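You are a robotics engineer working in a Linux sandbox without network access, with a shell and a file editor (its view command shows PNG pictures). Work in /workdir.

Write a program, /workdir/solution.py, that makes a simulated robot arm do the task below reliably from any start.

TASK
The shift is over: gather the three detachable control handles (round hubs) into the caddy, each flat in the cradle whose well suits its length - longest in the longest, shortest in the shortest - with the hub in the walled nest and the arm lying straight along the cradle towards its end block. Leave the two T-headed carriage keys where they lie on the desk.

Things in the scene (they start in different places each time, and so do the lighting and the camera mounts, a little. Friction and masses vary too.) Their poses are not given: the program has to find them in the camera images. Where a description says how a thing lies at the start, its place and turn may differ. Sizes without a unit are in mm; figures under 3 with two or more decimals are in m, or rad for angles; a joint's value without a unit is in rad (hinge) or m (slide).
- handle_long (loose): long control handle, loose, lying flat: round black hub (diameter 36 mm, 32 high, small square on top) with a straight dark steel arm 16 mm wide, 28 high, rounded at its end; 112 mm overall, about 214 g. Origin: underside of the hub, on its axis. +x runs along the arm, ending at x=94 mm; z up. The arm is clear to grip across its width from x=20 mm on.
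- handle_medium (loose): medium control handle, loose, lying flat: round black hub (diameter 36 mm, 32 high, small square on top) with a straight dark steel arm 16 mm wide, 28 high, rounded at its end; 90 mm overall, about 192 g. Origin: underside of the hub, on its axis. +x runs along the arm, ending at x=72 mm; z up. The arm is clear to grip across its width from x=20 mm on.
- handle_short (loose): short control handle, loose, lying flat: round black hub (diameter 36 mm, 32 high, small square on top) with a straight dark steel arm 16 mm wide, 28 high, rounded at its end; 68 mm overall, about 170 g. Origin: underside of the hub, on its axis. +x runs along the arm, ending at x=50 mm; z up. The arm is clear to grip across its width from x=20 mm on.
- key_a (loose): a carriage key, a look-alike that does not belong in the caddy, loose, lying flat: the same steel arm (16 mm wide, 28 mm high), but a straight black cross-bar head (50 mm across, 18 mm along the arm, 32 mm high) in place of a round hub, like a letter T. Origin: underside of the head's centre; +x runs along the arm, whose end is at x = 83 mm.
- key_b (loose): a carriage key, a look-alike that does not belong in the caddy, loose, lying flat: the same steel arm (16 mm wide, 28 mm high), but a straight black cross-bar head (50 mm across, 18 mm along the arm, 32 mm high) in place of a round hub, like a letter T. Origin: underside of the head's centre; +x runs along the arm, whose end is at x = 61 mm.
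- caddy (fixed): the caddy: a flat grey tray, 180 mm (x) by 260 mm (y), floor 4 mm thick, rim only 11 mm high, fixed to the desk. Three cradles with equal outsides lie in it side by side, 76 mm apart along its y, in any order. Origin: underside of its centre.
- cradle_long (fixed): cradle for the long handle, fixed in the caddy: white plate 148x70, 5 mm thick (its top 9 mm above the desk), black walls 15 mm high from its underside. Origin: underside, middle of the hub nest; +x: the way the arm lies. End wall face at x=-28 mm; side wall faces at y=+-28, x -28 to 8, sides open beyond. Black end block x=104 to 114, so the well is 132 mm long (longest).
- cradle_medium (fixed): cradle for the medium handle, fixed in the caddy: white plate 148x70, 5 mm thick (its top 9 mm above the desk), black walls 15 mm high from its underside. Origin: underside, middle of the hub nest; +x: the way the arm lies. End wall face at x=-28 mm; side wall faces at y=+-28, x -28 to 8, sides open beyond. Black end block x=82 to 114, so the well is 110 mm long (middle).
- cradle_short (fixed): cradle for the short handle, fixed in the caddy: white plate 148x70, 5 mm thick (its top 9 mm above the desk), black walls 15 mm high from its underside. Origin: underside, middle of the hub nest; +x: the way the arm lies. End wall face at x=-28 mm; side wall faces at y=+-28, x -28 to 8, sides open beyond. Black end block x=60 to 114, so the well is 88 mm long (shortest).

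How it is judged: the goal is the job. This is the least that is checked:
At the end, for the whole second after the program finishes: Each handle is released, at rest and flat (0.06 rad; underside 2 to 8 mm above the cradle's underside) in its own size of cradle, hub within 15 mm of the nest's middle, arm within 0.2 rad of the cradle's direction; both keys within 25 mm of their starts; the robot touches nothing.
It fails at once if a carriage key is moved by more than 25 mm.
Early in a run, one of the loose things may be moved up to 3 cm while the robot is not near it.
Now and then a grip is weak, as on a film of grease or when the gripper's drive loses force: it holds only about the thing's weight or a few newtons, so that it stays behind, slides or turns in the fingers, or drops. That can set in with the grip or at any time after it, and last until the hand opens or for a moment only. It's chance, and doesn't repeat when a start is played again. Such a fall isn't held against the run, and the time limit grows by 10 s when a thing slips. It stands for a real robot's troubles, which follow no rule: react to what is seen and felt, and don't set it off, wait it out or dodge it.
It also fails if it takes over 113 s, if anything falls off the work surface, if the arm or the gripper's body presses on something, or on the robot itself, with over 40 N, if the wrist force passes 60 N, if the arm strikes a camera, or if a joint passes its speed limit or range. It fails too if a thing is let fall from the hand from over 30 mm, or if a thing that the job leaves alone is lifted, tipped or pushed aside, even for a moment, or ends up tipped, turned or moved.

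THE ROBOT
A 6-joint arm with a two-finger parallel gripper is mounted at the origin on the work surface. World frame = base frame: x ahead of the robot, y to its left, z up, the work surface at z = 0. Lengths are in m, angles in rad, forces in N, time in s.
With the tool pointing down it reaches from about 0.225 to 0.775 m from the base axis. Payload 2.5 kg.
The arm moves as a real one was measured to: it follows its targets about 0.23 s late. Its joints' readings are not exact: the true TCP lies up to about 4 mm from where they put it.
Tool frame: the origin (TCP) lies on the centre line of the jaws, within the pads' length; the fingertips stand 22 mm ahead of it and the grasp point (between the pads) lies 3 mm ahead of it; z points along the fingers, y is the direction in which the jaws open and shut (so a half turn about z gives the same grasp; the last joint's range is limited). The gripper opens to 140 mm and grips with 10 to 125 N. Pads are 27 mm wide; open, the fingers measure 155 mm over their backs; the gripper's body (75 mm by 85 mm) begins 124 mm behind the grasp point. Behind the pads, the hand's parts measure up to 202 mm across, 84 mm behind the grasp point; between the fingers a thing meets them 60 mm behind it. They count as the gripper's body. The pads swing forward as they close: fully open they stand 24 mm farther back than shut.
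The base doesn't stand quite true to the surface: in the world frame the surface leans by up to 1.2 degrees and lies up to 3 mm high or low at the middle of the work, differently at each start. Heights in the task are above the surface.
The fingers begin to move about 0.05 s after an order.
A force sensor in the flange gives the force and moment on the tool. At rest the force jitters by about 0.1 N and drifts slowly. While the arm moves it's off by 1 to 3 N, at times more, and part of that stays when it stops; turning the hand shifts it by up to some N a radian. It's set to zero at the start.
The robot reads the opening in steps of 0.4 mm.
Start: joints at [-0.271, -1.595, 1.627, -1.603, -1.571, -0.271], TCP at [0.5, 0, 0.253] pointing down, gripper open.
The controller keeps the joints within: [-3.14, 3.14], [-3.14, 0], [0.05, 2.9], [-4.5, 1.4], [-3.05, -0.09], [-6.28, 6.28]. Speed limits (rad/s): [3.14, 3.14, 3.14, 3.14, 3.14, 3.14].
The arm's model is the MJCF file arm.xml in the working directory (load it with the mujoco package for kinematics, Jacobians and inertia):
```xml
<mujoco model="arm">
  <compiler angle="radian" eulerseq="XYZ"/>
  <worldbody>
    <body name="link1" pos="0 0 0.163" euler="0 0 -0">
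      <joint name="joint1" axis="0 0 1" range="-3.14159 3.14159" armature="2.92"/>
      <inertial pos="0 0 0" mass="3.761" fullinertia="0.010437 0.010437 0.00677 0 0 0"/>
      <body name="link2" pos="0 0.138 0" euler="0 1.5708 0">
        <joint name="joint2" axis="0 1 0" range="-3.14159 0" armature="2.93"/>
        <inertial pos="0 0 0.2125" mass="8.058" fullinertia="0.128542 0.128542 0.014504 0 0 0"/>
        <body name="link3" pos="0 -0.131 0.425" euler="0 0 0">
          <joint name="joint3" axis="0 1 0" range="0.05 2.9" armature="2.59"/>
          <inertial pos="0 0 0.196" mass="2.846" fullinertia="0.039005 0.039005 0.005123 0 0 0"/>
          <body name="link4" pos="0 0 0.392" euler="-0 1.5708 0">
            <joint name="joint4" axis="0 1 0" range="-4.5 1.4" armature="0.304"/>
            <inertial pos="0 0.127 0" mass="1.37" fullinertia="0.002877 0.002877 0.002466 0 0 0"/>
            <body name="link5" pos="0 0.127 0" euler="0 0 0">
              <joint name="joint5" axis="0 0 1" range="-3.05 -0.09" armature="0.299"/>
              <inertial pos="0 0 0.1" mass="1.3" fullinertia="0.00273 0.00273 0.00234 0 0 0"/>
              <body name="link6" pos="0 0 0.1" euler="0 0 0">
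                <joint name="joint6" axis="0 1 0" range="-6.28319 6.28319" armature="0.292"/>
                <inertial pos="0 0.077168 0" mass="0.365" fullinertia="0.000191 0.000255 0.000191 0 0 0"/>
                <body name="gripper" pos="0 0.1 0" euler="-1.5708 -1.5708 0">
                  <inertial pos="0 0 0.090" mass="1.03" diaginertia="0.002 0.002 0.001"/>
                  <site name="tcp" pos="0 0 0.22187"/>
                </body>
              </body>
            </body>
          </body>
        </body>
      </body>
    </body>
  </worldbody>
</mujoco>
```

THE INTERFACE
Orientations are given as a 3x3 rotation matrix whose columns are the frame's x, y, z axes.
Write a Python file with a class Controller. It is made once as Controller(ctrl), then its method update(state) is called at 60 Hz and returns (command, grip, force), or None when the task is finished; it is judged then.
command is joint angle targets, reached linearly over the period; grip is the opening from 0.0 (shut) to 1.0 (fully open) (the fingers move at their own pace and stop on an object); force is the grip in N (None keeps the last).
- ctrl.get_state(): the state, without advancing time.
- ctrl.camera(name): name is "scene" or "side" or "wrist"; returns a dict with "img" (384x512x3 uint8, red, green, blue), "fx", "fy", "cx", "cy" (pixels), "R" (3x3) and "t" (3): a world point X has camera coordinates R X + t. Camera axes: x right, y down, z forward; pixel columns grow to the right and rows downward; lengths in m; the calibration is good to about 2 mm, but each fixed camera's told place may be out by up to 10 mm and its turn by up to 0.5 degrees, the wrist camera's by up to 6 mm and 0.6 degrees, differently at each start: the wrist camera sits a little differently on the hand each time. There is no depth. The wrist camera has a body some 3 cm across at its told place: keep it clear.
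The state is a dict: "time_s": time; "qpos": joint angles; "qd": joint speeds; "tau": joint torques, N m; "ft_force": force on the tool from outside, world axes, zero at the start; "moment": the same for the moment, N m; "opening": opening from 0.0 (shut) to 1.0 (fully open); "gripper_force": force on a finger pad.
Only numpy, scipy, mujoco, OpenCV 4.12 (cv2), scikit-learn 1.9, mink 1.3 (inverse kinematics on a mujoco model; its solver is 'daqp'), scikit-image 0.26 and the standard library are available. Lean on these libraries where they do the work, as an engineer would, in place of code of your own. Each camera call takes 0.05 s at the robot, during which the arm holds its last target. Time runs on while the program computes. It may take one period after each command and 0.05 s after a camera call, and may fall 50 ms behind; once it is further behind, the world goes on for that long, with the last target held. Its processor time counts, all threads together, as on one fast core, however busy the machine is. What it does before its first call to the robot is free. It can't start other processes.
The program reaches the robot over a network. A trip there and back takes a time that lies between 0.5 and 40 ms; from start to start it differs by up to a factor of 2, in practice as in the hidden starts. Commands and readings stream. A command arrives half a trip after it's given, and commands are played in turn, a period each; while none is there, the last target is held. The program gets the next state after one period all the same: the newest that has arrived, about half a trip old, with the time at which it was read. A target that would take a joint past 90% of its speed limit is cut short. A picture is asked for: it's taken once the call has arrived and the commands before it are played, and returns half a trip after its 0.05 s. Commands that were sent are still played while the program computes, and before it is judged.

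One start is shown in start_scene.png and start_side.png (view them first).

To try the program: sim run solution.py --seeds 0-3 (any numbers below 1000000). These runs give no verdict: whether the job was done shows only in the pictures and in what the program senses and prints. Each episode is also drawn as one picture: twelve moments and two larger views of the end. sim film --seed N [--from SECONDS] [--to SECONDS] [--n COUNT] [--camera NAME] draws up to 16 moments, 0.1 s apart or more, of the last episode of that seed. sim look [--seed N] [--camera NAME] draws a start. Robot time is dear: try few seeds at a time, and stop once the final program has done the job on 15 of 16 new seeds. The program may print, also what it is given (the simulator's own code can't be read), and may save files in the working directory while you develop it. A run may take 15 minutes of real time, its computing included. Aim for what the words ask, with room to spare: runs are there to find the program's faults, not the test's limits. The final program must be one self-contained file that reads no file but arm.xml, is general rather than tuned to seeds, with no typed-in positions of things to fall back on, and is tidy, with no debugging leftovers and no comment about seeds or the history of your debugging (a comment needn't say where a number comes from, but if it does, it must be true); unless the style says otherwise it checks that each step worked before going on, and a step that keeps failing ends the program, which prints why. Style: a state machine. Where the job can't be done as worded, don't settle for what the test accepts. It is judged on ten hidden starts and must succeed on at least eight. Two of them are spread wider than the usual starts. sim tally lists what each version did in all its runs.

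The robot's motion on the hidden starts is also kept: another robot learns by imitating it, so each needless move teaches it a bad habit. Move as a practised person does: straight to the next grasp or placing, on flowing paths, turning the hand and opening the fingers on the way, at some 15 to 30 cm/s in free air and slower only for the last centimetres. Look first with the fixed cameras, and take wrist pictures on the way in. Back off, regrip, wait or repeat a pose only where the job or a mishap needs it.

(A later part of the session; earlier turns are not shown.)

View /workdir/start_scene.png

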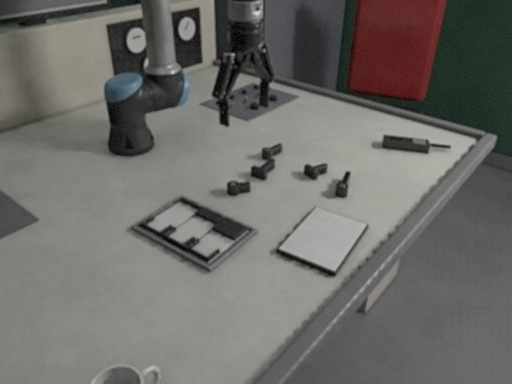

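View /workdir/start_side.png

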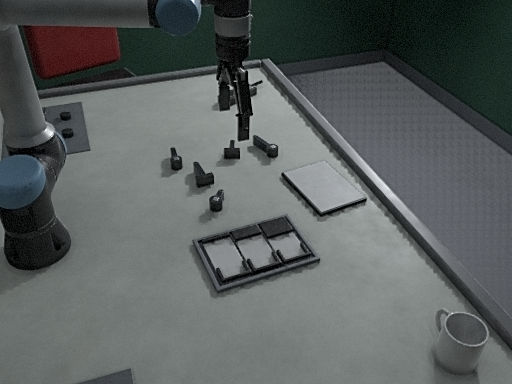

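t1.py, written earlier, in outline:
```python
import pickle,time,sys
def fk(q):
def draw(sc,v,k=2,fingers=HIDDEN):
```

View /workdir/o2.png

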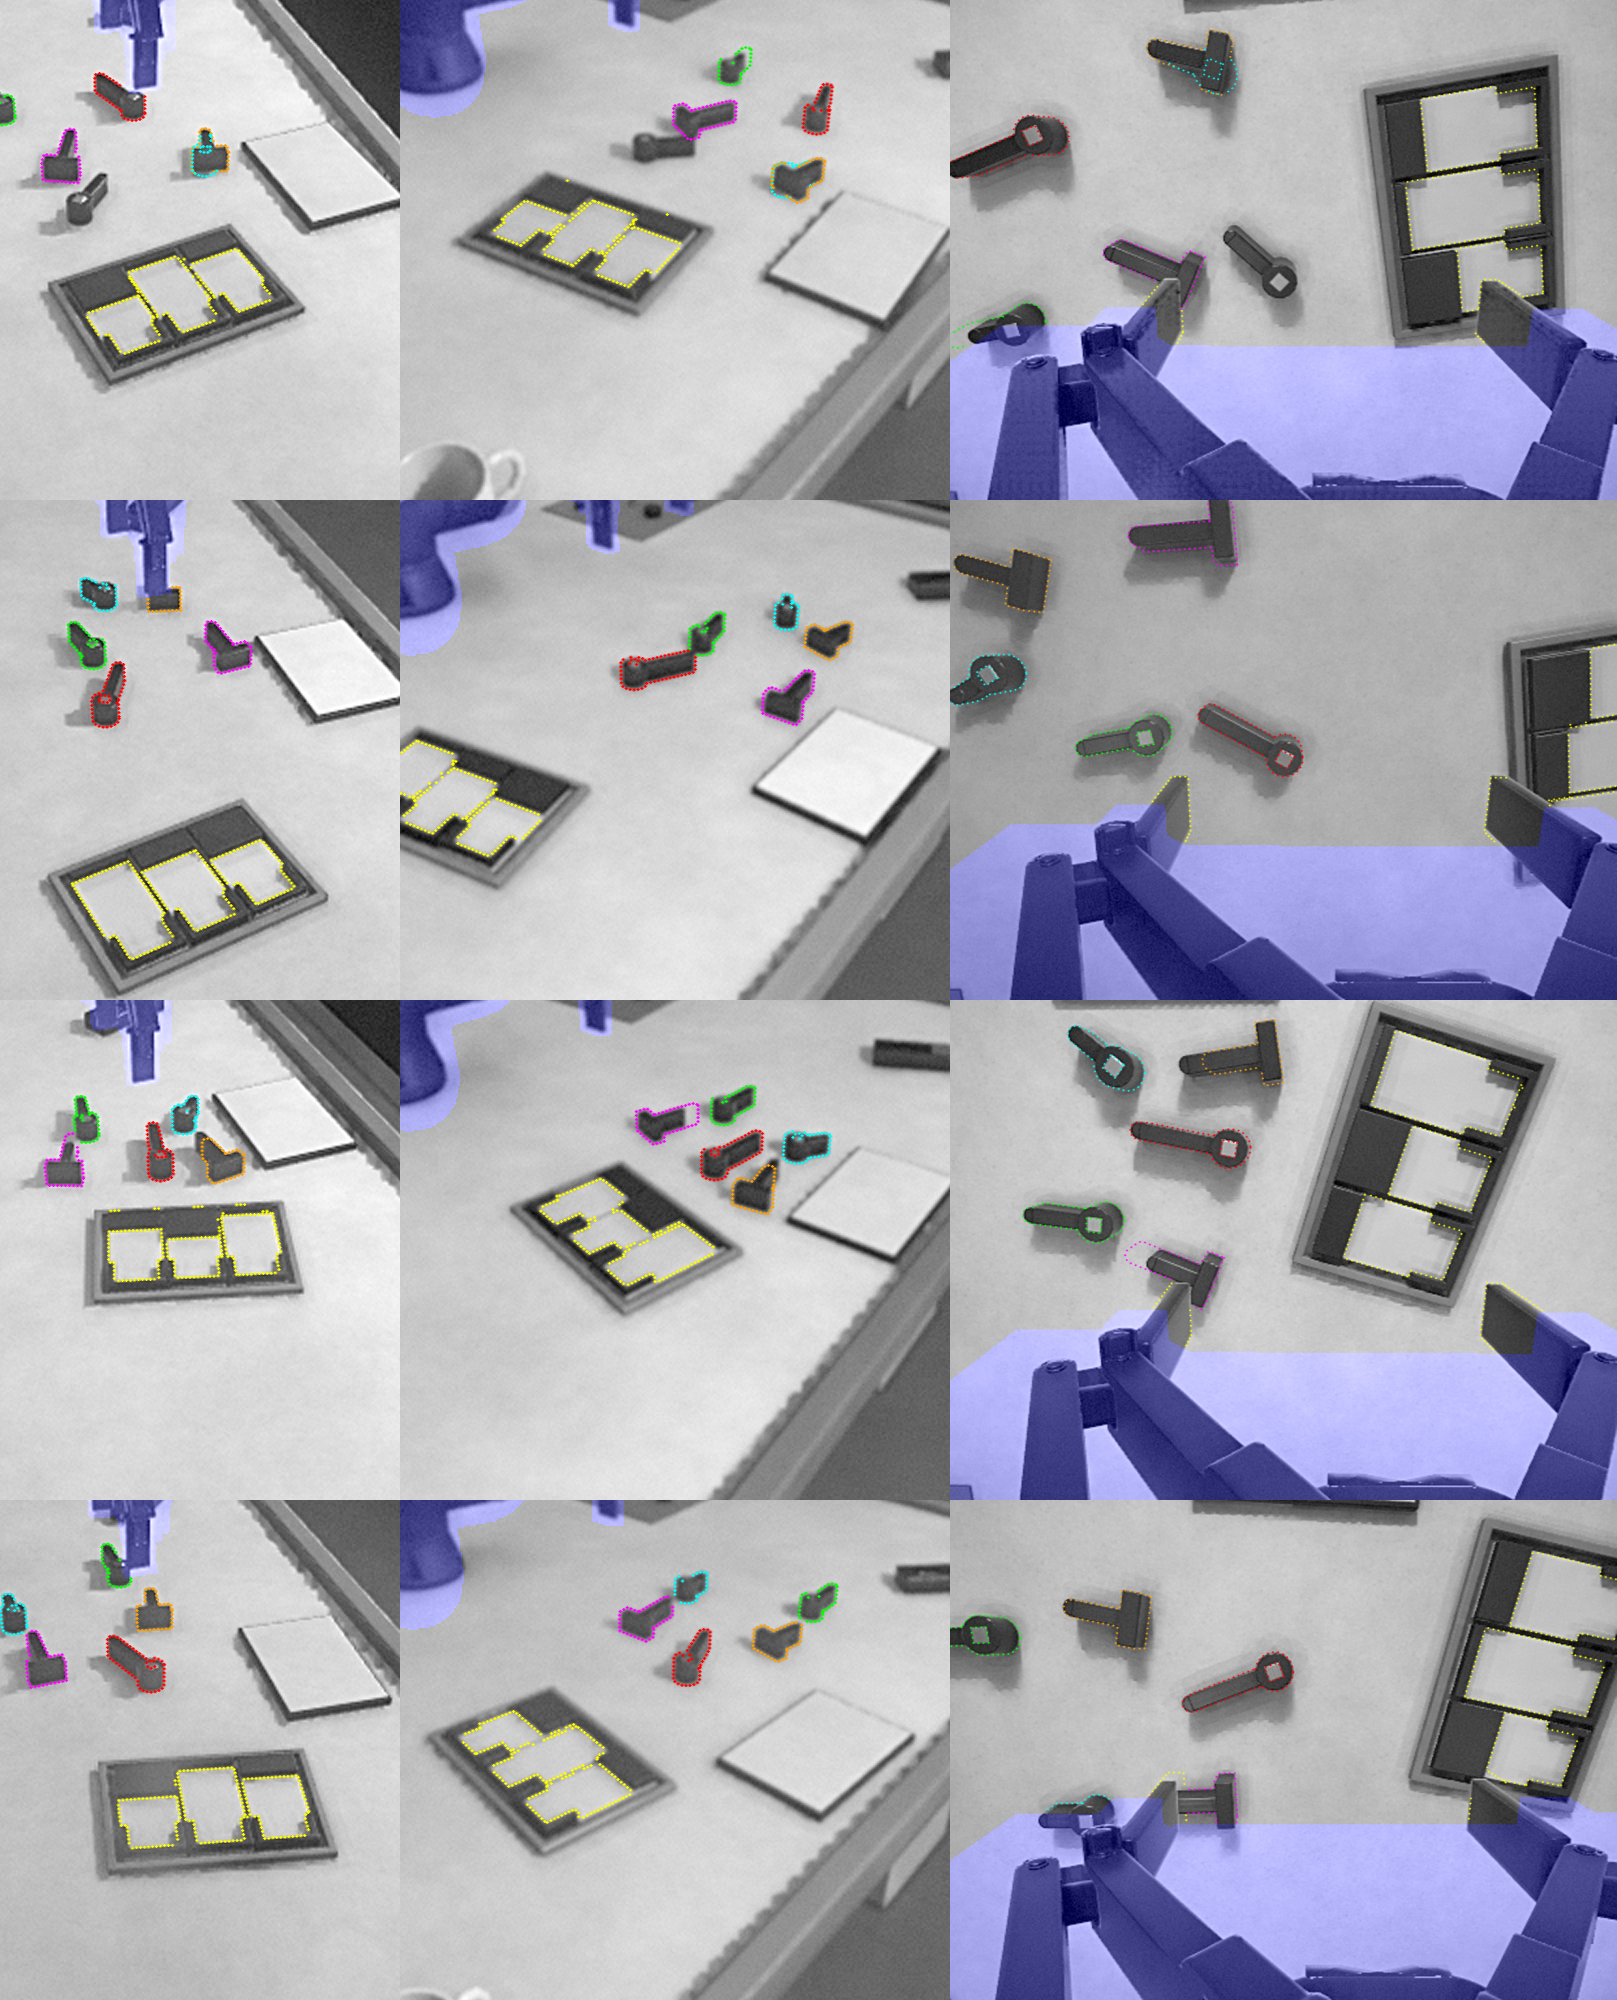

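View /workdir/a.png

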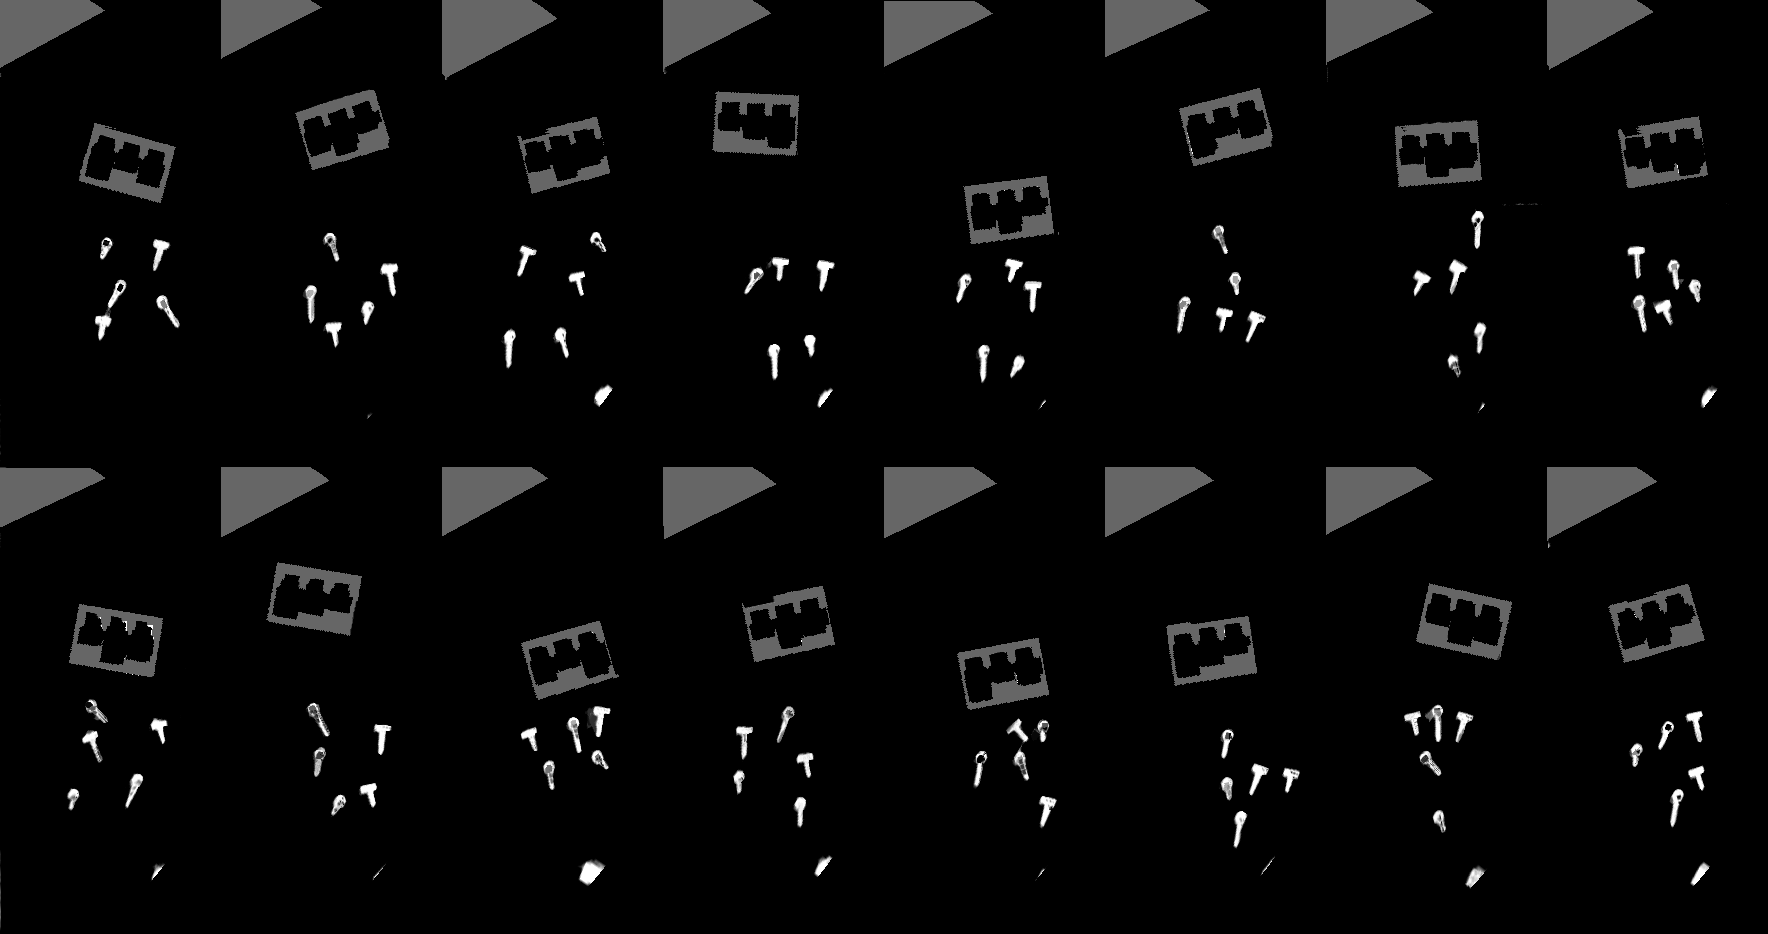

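```bash
cd /workdir; cat > t2.py <<'E'
from t1 import *
rows=[]
for i in (0,2,5,7,9,10,13,14):
    D=pickle.load(open(f'data/s{i}.pk','rb'));H,J=fk(D['st']['qpos'])
    v=View('wrist',D['wrist'],H,.14,J);sc=Scene();sc.fit([v],['pads'],(12,8,5,3,2,2))
    k=5
    im=cv2.resize(cv2.cvtColor(np.clip(v.grey*1.6,0,255).astype('u1'),8),None,fx=k,fy=k,interpolation=2)
    for p in pad_parts(.14):
        for u in v.project(apply(sc.to_camera(v,True),p.corners)): cv2.circle(im,tuple(((u+.5)*k).astype(int).tolist()),3,(0,0,255),-1)
    rows.append(np.hstack([im[200*k:300*k,110*k:200*k],im[200*k:300*k,390*k:500*k]]))
cv2.imwrite('a.png',np.vstack([np.hstack(rows[i:i+2]) for i in range(0,8,2)]))
E
python t2.py
```

View /workdir/a.png

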